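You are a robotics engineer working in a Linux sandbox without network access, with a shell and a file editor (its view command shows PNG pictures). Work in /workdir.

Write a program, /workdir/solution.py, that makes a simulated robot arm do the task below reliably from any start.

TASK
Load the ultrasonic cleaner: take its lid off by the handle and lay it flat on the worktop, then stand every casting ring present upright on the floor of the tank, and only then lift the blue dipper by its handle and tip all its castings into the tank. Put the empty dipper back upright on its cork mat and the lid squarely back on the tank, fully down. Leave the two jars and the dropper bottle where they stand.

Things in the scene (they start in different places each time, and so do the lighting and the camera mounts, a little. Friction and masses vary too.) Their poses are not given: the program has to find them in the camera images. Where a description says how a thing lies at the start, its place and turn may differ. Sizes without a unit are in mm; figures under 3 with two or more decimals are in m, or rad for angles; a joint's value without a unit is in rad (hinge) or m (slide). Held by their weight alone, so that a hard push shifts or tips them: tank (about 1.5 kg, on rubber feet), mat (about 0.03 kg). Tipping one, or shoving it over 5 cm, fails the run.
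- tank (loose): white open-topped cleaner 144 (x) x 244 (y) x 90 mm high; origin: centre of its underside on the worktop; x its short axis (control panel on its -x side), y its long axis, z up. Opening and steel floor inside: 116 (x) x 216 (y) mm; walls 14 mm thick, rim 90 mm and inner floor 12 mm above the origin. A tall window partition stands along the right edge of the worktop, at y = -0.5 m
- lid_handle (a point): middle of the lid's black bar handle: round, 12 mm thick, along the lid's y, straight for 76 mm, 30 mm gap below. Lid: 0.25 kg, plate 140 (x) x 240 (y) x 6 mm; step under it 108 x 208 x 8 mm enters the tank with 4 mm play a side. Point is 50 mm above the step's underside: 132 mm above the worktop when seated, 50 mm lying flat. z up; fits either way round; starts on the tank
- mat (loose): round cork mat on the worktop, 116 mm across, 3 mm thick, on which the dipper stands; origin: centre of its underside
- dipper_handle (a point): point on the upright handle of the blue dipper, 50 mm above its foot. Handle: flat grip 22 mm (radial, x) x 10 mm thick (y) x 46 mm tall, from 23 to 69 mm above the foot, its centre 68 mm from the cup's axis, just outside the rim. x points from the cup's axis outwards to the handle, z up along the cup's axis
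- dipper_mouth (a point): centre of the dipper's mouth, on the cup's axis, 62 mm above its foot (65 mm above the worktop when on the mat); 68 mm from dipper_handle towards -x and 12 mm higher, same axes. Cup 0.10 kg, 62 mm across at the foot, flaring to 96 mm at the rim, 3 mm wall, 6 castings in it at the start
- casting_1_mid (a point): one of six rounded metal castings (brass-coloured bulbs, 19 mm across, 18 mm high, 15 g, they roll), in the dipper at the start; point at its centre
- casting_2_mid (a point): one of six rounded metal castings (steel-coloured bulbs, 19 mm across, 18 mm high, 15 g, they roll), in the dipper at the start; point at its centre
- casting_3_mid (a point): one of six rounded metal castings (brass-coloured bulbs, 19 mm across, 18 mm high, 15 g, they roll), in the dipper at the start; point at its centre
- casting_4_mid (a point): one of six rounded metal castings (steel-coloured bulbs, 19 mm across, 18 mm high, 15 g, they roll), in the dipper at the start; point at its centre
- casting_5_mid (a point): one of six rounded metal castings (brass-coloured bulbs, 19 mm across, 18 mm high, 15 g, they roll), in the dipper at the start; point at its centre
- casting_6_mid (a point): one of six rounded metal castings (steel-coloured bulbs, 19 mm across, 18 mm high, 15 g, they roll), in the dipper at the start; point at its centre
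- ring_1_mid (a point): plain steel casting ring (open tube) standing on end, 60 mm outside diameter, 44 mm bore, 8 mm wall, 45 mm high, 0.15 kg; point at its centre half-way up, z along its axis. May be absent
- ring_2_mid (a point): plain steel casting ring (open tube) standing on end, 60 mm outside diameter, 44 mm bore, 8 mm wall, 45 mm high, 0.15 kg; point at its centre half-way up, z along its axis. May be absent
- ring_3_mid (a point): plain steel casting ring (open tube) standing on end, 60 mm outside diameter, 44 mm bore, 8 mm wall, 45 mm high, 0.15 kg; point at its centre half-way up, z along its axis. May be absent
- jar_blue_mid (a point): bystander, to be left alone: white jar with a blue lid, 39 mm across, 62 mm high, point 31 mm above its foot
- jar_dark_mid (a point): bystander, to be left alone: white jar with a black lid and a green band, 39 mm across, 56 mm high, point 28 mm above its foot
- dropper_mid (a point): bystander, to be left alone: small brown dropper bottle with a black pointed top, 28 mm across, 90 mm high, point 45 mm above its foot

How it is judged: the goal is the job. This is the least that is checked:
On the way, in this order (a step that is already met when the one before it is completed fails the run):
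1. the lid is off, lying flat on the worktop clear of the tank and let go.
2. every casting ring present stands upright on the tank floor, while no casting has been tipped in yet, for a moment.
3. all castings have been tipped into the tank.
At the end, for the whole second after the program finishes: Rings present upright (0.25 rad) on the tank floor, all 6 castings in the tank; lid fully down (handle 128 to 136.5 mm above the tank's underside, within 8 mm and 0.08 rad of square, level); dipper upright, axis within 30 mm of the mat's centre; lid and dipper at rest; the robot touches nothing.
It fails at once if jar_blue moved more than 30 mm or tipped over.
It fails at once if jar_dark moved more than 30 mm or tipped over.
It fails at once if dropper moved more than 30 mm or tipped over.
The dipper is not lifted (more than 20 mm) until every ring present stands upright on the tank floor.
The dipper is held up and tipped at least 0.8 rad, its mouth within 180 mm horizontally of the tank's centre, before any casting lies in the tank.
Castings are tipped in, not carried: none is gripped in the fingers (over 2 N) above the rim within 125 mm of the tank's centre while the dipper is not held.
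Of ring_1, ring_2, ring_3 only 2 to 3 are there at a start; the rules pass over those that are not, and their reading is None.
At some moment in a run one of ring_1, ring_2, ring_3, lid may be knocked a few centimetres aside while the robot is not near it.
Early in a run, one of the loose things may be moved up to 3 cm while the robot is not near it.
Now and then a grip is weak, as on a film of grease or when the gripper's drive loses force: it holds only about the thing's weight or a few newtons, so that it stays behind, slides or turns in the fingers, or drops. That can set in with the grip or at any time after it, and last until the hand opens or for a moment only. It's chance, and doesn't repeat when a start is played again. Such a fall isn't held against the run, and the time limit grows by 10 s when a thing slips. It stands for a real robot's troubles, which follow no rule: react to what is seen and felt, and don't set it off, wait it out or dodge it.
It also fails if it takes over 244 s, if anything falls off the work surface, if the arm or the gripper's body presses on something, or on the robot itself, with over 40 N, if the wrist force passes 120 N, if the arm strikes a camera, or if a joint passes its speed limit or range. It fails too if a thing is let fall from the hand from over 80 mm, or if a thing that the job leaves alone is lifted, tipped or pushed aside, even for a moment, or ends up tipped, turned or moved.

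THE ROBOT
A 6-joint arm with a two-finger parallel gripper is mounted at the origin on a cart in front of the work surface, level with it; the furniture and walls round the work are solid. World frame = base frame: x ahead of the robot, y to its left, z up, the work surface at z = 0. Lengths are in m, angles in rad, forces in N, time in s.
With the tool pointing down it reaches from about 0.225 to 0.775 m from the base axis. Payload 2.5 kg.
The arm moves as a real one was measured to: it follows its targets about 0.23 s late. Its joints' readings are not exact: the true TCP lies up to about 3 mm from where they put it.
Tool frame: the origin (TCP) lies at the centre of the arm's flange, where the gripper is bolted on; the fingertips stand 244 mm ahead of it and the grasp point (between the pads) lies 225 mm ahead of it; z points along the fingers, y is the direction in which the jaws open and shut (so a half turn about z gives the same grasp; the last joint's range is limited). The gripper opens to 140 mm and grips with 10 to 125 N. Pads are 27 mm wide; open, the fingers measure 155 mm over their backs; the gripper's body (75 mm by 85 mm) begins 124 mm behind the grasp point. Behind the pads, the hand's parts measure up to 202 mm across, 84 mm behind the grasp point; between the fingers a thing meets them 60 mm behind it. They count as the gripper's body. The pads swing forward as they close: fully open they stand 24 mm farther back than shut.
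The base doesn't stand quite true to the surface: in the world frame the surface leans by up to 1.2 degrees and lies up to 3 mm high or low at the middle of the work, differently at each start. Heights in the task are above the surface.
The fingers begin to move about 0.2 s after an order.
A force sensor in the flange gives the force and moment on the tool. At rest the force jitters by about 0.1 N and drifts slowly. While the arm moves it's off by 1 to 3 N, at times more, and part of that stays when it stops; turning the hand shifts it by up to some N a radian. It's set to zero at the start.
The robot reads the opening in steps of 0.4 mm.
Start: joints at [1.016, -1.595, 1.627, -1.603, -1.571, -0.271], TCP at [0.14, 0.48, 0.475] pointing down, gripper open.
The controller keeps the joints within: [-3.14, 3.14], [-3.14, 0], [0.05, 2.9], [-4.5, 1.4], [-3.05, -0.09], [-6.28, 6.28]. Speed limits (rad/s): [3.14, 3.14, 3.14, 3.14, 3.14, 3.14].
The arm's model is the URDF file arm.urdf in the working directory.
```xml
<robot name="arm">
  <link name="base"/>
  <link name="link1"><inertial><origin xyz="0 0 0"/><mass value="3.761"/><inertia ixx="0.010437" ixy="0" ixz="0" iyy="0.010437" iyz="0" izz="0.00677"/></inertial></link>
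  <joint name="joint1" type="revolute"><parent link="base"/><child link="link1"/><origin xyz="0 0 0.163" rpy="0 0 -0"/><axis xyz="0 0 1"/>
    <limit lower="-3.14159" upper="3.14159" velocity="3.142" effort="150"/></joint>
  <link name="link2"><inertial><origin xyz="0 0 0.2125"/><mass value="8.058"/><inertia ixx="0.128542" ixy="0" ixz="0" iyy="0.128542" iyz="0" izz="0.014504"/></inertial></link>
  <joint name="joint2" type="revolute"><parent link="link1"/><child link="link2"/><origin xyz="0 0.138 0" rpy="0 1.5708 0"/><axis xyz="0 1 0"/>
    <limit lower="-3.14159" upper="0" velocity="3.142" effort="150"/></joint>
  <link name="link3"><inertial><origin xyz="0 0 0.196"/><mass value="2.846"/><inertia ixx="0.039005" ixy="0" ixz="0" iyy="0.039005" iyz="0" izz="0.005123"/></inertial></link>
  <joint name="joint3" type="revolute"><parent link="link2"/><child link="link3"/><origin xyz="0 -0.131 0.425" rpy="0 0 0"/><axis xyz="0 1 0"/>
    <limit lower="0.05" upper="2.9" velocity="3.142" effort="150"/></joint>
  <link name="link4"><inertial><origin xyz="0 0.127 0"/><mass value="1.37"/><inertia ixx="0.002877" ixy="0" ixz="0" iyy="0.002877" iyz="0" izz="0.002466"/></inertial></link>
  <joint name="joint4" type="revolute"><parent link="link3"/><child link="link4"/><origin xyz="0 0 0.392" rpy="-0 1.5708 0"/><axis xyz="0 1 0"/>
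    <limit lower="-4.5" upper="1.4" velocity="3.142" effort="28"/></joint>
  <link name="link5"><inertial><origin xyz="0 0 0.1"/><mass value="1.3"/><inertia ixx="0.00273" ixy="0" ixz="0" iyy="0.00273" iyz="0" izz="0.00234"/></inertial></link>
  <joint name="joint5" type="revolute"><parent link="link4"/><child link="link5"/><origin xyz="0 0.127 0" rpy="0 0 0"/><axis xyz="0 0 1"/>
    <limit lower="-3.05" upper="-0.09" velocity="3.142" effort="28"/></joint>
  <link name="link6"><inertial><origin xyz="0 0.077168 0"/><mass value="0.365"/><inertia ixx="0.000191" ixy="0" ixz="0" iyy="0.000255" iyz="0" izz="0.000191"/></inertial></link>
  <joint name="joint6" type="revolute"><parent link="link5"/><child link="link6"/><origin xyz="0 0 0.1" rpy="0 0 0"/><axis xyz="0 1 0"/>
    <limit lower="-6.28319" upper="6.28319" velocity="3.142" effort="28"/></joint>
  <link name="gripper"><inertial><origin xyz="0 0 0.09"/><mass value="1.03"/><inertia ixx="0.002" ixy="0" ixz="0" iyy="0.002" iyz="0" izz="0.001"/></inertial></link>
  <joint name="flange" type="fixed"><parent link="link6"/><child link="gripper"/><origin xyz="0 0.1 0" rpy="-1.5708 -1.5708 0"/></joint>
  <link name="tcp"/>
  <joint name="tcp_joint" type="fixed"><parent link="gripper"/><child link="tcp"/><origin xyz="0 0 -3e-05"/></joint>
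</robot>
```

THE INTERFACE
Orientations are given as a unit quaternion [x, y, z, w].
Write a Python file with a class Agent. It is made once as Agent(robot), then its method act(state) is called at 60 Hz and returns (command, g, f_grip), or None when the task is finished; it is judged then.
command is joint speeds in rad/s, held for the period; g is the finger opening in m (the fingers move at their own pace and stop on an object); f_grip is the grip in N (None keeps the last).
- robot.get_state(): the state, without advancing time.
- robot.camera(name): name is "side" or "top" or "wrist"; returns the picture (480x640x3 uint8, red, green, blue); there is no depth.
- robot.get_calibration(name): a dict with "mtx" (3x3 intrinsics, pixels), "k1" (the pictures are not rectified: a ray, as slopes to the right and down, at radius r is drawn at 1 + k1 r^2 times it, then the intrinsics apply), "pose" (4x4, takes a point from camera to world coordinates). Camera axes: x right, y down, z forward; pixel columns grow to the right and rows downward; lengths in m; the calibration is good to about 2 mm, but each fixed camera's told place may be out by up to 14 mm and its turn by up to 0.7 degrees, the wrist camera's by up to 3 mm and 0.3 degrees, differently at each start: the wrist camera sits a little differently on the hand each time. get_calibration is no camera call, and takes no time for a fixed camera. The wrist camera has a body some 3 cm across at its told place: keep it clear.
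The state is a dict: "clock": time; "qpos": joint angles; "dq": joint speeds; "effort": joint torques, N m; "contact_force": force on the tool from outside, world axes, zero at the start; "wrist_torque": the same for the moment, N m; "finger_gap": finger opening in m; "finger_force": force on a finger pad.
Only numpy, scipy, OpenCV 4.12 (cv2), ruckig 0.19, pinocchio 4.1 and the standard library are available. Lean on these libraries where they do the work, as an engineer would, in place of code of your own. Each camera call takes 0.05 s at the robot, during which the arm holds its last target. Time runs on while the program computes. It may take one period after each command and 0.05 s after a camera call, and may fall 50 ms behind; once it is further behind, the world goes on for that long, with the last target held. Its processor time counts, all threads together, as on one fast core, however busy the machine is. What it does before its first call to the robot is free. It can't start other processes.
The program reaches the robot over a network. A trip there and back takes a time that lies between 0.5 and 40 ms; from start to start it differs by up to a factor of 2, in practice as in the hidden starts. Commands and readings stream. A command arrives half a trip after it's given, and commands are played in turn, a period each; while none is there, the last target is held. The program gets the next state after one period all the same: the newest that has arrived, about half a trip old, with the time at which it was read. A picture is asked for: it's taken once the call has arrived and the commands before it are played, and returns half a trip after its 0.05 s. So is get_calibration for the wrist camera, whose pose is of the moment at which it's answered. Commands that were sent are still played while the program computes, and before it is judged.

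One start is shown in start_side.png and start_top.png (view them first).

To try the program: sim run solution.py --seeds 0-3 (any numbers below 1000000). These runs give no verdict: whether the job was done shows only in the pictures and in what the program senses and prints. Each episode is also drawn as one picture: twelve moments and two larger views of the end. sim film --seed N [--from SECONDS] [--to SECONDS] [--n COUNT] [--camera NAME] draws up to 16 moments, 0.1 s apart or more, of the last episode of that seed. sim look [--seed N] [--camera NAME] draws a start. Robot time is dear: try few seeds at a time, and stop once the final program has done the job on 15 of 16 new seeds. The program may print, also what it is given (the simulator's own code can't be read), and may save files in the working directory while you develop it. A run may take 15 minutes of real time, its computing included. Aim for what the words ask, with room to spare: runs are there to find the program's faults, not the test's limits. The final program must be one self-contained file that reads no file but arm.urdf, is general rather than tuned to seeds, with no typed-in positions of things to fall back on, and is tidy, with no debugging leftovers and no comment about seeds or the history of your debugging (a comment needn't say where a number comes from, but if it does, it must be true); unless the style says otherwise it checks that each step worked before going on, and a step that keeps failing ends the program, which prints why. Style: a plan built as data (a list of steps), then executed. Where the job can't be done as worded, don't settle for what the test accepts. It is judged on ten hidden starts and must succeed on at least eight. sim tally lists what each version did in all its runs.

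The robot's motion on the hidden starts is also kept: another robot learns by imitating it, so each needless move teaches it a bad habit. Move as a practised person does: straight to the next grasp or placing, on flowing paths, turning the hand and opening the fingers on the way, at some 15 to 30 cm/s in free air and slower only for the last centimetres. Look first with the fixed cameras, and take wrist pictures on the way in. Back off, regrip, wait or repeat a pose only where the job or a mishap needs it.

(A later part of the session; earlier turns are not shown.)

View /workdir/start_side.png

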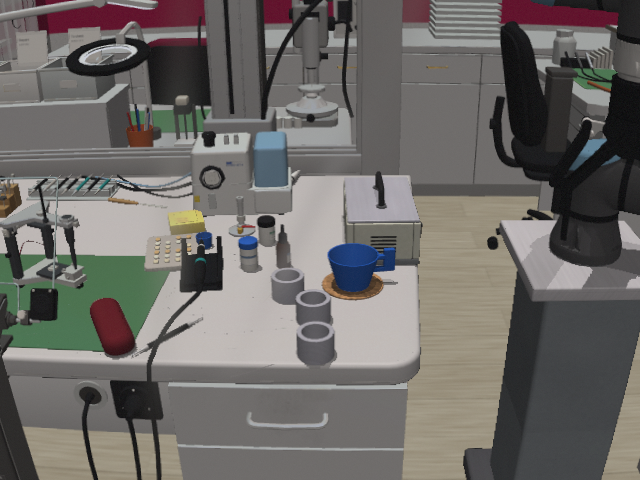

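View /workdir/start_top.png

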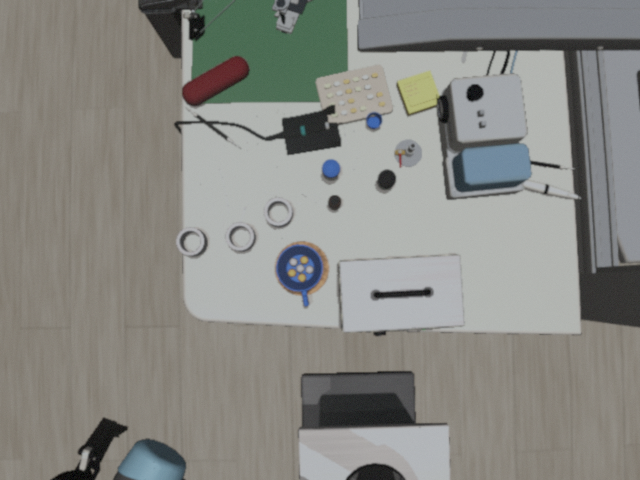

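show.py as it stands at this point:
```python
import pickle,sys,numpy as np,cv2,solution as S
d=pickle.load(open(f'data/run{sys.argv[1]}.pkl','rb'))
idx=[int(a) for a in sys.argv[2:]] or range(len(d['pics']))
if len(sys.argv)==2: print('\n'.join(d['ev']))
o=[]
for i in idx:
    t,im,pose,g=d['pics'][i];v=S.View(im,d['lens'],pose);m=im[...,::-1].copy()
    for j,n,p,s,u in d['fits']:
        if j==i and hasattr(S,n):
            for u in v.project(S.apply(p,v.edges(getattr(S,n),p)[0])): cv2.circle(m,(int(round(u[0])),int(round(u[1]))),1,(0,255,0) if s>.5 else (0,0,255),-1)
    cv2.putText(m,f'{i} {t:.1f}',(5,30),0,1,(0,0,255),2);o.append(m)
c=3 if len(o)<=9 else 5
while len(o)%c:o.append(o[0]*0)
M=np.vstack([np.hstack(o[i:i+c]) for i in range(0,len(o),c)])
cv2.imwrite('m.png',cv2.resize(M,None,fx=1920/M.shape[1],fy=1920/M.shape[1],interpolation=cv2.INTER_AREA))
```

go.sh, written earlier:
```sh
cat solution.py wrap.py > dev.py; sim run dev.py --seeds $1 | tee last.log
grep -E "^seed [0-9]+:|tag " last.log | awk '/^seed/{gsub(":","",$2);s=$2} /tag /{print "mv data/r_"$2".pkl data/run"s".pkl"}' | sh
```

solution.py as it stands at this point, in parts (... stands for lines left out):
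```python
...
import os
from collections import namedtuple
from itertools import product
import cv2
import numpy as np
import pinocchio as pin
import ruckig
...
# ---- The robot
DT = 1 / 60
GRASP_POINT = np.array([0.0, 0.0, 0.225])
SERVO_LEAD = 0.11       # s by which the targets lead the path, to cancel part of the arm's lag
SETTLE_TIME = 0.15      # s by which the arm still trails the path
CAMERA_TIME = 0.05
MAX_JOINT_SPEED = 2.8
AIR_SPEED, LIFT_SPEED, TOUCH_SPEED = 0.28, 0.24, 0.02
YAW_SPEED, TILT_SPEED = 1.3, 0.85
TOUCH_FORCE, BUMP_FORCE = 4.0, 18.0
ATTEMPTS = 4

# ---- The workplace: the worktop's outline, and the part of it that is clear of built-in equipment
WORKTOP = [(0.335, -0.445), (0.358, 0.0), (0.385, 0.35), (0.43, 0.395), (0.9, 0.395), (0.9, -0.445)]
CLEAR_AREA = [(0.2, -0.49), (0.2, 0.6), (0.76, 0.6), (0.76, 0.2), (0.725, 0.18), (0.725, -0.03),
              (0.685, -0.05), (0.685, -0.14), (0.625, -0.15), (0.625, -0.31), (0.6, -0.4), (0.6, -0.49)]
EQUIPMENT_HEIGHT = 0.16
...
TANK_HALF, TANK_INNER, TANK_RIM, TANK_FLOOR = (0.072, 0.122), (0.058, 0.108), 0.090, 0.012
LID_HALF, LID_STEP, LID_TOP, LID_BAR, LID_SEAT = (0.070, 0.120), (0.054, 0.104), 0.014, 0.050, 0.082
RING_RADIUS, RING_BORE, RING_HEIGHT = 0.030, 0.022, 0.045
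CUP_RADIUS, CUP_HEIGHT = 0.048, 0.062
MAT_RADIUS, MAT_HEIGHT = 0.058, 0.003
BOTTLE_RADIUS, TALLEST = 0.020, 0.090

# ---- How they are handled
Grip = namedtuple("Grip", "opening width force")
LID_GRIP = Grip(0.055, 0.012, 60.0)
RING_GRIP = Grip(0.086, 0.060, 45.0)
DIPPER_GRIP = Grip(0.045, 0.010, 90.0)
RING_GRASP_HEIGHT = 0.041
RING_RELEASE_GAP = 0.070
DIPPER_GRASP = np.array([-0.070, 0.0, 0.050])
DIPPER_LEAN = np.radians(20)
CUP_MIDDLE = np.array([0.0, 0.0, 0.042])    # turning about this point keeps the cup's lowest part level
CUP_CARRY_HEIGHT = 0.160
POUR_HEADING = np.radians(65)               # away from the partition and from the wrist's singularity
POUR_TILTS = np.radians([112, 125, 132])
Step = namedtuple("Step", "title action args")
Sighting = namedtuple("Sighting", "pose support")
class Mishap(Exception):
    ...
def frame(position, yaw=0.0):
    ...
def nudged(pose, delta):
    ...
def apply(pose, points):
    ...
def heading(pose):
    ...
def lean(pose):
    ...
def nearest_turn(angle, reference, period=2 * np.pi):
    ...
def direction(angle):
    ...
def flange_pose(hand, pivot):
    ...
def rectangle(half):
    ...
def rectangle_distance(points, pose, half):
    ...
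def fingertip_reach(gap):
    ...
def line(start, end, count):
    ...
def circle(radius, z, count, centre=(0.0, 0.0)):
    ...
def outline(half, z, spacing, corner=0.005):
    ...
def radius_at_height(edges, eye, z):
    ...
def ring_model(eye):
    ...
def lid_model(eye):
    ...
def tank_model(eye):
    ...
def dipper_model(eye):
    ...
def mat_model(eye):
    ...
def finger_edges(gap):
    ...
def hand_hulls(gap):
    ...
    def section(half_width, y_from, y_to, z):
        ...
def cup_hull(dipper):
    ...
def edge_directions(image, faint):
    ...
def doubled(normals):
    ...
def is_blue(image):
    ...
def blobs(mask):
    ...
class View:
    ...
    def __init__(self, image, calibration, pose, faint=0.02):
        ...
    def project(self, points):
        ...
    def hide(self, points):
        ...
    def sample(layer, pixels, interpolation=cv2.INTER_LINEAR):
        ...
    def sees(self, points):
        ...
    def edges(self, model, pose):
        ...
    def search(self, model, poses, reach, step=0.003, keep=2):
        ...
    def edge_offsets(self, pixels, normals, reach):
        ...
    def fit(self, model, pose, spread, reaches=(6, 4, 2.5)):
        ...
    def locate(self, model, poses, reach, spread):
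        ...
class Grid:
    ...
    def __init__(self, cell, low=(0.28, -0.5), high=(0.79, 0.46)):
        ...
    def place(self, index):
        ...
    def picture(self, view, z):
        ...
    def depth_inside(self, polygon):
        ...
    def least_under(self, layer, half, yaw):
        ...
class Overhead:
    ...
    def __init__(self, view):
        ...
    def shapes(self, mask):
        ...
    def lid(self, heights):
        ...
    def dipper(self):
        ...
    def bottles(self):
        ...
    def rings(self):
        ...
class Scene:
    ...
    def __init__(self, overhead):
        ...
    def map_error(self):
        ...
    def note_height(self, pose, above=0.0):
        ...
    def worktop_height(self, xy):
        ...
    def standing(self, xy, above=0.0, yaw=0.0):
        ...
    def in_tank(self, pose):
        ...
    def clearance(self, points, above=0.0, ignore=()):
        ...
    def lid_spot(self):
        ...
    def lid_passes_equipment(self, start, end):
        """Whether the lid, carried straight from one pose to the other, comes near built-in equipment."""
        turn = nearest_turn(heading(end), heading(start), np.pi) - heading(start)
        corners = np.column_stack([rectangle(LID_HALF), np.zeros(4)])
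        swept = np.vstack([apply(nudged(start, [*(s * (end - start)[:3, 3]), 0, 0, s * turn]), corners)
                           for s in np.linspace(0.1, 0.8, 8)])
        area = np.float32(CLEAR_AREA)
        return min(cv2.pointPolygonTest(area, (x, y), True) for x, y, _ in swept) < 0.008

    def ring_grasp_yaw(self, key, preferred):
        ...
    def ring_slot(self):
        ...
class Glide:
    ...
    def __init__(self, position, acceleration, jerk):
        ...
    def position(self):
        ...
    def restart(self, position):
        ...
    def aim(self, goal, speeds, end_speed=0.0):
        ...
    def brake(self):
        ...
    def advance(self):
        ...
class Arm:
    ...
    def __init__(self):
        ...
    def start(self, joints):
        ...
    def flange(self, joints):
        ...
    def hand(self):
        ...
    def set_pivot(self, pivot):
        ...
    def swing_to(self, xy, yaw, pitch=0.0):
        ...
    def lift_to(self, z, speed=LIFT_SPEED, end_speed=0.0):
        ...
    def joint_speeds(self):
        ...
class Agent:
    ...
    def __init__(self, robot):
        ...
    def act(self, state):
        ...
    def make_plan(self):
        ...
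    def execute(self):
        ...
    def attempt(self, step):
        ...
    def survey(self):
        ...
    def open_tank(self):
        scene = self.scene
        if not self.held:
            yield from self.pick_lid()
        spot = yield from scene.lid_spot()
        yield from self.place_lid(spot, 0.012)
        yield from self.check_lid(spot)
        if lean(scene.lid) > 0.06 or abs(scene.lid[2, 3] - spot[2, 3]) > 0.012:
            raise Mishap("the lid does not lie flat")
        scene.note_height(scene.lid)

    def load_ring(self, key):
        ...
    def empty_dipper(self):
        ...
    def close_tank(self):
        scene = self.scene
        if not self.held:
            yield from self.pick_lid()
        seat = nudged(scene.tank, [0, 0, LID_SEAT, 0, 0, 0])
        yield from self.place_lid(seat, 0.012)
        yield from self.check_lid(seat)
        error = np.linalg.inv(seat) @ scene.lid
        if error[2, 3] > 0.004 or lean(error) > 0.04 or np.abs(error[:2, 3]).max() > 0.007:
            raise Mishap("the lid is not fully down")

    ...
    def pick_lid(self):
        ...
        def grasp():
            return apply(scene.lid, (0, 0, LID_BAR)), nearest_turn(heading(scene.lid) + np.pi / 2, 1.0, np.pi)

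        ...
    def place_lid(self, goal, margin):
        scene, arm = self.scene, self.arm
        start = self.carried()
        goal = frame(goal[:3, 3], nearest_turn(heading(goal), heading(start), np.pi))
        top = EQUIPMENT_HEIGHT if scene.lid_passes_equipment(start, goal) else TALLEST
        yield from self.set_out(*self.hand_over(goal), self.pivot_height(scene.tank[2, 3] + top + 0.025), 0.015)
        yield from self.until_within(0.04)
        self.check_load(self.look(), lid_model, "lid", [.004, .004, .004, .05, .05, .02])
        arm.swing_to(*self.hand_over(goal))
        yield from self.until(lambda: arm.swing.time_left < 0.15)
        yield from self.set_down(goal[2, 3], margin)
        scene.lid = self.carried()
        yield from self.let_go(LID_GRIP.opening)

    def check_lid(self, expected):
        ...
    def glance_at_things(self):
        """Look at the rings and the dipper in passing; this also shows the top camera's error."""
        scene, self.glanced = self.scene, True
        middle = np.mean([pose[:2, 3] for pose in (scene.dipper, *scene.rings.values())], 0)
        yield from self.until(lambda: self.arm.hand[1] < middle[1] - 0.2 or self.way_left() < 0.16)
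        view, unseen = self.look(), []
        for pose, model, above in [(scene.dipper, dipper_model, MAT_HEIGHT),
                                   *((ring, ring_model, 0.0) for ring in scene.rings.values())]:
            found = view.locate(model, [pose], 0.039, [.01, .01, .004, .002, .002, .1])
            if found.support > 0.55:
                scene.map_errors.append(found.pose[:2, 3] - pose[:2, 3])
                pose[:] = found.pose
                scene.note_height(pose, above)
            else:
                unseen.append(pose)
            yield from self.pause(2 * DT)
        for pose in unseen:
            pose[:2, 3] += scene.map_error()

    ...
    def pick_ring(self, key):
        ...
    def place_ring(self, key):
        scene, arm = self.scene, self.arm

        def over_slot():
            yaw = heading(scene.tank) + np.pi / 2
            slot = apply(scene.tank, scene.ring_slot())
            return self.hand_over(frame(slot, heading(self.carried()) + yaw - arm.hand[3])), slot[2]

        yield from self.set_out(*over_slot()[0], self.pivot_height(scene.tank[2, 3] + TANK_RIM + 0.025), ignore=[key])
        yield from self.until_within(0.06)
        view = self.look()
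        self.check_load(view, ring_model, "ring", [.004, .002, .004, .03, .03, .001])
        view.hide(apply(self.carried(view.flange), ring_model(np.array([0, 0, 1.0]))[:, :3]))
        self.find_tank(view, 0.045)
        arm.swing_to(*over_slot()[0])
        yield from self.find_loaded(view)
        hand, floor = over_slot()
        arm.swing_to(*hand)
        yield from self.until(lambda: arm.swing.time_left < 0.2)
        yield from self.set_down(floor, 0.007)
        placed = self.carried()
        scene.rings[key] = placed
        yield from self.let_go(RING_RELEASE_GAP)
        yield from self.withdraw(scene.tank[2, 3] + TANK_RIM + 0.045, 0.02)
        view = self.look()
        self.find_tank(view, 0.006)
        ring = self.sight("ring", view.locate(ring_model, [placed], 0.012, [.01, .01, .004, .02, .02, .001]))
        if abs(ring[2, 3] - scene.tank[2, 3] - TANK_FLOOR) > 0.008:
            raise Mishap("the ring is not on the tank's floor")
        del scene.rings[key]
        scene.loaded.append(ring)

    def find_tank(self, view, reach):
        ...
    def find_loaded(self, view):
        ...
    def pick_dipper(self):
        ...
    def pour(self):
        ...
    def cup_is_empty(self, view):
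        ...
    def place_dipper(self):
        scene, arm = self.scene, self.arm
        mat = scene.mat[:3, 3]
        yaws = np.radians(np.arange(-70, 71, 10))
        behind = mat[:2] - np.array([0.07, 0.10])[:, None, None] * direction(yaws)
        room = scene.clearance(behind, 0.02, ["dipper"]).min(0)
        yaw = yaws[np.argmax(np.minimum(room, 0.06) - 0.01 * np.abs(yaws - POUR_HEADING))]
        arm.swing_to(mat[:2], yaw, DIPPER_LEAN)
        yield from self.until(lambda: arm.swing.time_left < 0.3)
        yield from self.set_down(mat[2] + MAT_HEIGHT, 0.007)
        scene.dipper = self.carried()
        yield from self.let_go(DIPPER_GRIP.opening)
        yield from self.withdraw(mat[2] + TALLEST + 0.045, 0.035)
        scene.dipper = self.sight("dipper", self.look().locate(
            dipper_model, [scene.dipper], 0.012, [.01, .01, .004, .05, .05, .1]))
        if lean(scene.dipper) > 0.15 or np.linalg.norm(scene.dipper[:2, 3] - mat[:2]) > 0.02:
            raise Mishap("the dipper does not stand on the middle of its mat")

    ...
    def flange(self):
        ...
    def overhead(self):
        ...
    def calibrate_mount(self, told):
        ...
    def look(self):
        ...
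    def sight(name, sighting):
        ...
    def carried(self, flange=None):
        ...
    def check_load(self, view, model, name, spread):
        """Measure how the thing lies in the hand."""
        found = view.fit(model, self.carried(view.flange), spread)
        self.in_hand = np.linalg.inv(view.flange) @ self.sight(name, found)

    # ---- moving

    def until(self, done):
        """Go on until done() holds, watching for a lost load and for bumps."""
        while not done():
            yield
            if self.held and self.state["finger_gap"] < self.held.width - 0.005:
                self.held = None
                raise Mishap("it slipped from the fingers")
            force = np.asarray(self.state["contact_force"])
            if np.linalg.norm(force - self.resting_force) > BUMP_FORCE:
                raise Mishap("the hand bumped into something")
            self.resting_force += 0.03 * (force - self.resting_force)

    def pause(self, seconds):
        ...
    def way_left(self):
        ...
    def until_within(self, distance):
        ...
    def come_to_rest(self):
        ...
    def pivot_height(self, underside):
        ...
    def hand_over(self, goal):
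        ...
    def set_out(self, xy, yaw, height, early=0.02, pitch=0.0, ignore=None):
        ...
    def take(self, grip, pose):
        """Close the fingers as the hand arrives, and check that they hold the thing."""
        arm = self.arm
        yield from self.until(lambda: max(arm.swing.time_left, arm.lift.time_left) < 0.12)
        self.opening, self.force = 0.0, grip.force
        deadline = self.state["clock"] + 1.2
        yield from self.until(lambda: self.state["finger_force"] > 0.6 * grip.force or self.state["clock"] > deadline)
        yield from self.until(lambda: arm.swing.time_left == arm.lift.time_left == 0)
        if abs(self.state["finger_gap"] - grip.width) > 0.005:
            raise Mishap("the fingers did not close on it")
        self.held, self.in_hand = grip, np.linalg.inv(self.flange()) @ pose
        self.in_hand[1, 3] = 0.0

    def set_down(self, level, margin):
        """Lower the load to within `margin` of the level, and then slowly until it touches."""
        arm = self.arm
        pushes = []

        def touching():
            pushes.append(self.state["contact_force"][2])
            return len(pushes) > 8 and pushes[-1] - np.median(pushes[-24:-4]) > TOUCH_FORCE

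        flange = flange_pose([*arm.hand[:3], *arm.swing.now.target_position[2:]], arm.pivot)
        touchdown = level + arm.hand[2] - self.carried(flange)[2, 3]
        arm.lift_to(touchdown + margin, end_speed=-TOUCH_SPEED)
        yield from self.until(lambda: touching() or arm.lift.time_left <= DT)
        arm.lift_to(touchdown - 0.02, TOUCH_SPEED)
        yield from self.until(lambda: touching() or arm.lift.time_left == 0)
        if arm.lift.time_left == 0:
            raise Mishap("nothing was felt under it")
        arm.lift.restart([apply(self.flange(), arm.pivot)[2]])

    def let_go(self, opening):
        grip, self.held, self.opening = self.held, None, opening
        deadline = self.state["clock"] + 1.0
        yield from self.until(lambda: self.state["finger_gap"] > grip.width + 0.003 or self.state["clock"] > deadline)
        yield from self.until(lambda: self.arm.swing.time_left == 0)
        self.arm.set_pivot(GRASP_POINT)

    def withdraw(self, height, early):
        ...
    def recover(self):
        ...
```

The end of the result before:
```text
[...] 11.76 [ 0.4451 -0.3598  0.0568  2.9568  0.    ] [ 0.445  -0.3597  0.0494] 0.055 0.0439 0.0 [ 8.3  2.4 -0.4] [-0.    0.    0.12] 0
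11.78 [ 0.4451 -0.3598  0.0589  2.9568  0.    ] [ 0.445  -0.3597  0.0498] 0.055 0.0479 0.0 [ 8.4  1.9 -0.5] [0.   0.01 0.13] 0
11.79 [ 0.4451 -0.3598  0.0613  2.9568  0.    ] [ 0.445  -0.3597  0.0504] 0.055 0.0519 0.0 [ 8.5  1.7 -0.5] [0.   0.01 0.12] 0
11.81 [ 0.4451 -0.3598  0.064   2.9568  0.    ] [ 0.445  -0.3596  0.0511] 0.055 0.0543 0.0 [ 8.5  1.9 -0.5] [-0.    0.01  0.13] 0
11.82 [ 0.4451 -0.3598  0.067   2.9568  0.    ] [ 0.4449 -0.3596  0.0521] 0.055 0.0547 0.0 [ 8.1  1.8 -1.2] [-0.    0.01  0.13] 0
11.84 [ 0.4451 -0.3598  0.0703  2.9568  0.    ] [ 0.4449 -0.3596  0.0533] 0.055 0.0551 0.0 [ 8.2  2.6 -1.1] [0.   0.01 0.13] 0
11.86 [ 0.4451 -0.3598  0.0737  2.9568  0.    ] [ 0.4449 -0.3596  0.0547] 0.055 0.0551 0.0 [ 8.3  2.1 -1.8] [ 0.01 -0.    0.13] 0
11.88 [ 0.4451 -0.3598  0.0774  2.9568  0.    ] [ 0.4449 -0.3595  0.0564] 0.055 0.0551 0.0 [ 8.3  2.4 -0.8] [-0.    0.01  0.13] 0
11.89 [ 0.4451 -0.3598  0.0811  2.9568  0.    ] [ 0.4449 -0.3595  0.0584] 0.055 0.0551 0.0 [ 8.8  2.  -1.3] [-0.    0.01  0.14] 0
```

```bash
cd /workdir; python - <<'E'
s=open('solution.py').read()
def rep(a,b):
    global s
    assert a in s,a
    s=s.replace(a,b)
rep("0.28, 0.24, 0.02\n","0.28, 0.24, 0.015\n")
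rep("TOUCH_FORCE, BUMP_FORCE = 4.0, 18.0","TOUCH_FORCE, BUMP_FORCE = 3.5, 25.0")
rep("Grip(0.055, 0.012, 60.0)","Grip(0.055, 0.012, 50.0)")
rep("Grip(0.045, 0.010, 90.0)","Grip(0.045, 0.010, 80.0)")
rep("middle[1] - 0.2 or self.way_left() < 0.16","middle[1] - 0.08 or self.way_left() < 0.14")
rep("goal = frame(goal[:3, 3], nearest_turn(heading(goal), heading(start), np.pi))",
    "turn = nearest_turn(arm.hand[3] + heading(goal) - heading(start), EASY_YAW, np.pi) - arm.hand[3]\n        goal = frame(goal[:3, 3], heading(start) + turn)")
rep("np.pi / 2, 1.0, np.pi)","np.pi / 2, EASY_YAW, np.pi)")
rep("ATTEMPTS = 4","EASY_YAW = 0.9          # middle of the hand headings that the job needs\nATTEMPTS = 4")
rep("turn = nearest_turn(heading(end), heading(start), np.pi) - heading(start)","turn = nearest_turn(heading(end) - heading(start), 0)")
rep("self.place_lid(spot, 0.012)","self.place_lid(spot, 0.007)")
rep("self.place_lid(seat, 0.012)","self.place_lid(seat, 0.010)")
rep("set_down(floor, 0.007)","set_down(floor, 0.005)")
rep("MAT_HEIGHT, 0.007)","MAT_HEIGHT, 0.005)")
rep('''def until(self, done):''','''def until(self, done, bump=BUMP_FORCE):''')
rep("self.resting_force) > BUMP_FORCE","self.resting_force) > bump")
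rep("touching() or arm.lift.time_left <= DT)","touching() or arm.lift.time_left <= DT, 2 * BUMP_FORCE)")
rep("touching() or arm.lift.time_left == 0)","touching() or arm.lift.time_left == 0, 2 * BUMP_FORCE)")
rep('''grip.width + 0.003 or self.state["clock"] > deadline)''','''grip.width + 0.003 or self.state["clock"] > deadline, np.inf)''')
rep('''self.held.width - 0.005''','''self.held.width - 0.008''')
rep('''if abs(self.state["finger_gap"] - grip.width) > 0.005''','''if not -0.007 < self.state["finger_gap"] - grip.width < 0.005''')
open('solution.py','w').write(s)
E
sh go.sh 8-8; python show.py 8
```

View /workdir/m.png

```text
seed 8: ran (24.74 s, 0.78 s of it while the program computed)
  peaks (forces smoothed over 0.04 s; joint_speed as a share of its limit): {'wrist_N': 17.74, 'joint_speed': 0.34}
  printed:
    13.5 s, stand ring 1 in the tank: the tank is not where it was expected
    22.0 s, stand ring 2 in the tank: the ring is not where it was expected
    22.6 s, stand ring 2 in the tank: the ring is not where it was expected
    22.8 s, stand ring 2 in the tank: the ring is not where it was expected
    23.1 s, stand ring 2 in the tank: the ring is not where it was expected
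    Stopped: could not stand ring 2 in the tank in 4 attempts.
    tag 640a8f
seed 8 drawn, picture: /workdir/pics/film_29_8.png
1 run
0.00 STEP survey the worktop
0.53 STEP lay the lid on the worktop
2.15 pic0 dipper_model [ 0.4438  0.305  -0.0004] yaw 0.040 lean 0.000 s 0.86
2.27 pic0 ring_model [ 0.5557  0.2331 -0.0031] yaw -0.000 lean 0.000 s 0.78
2.30 pic0 ring_model [ 0.481   0.1809 -0.003 ] yaw 0.000 lean 0.000 s 0.73
3.20 pic1 lid_model [ 0.466  -0.1127  0.0803] yaw 0.078 lean 0.006 s 0.86
3.85 pic2 lid_model [ 0.4646 -0.1113  0.0803] yaw 0.078 lean 0.009 s 0.91
4.47 TAKE gap 0.0092 f 50.9 inhand [-0.0004  0.      0.275 ]
6.31 pic3 lid_model [ 0.4499 -0.3052  0.1137] yaw -1.425 lean 0.012 s 0.86
8.06 TOUCH err -0.5 mm at [ 0.4449 -0.3599 -0.0012]
8.71 pic4 lid_model [ 0.4448 -0.3603 -0.0015] yaw -1.748 lean 0.009 s 0.89
8.71 STEP stand ring 1 in the tank
10.82 pic5 ring_model [0.4783 0.1814 0.003 ] yaw -0.000 lean 0.000 s 0.72
12.05 TAKE gap 0.0571 f 44.0 inhand [-0.      0.      0.2663]
13.52 pic6 ring_model [0.4683 0.0436 0.1101] yaw 0.204 lean 0.024 s 0.71
13.52 pic6 tank_model [ 0.451  -0.0677 -0.0017] yaw -0.072 lean 0.006 s 0.00
14.19 pic7 ring_model [ 0.4629 -0.0448  0.1098] yaw 0.314 lean 0.025 s 0.74
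14.19 pic7 tank_model [ 0.4668 -0.1103 -0.002 ] yaw 0.095 lean 0.006 s 0.52
15.36 TOUCH err 3.4 mm at [ 0.4602 -0.0425  0.013 ]
16.07 pic8 tank_model [ 0.4657 -0.1105 -0.0027] yaw 0.078 lean 0.006 s 0.50
16.07 pic8 ring_model [ 0.4604 -0.0431  0.0122] yaw 0.366 lean 0.014 s 0.83
16.07 STEP stand ring 2 in the tank
17.26 pic9 ring_model [0.5522 0.2334 0.0012] yaw 0.000 lean 0.000 s 0.73
18.43 TAKE gap 0.0579 f 45.5 inhand [0.0001 0.     0.2664]
20.36 pic10 ring_model [ 0.4879 -0.0248  0.1102] yaw -0.130 lean 0.017 s 0.68
20.36 pic10 tank_model [ 0.4626 -0.0904 -0.0026] yaw 0.073 lean 0.006 s 0.63
20.38 pic10 ring_model [ 0.4617 -0.0415  0.0123] yaw 0.360 lean 0.014 s 0.35
21.48 TOUCH err 47.9 mm at [ 0.463  -0.0924  0.0573]
22.00 pic11 tank_model [ 0.4617 -0.0964 -0.0025] yaw 0.069 lean 0.007 s 0.62
22.00 pic11 ring_model [ 0.4653 -0.1011  0.0603] yaw -0.171 lean 0.040 s 0.34
22.55 pic12 ring_model [ 0.4622 -0.0412  0.0012] yaw -0.000 lean 0.000 s 0.40
22.82 pic13 ring_model [ 0.4575 -0.041   0.0017] yaw 0.000 lean 0.000 s 0.39
23.08 pic14 ring_model [ 0.462  -0.0416  0.0011] yaw -0.000 lean 0.000 s 0.40
```

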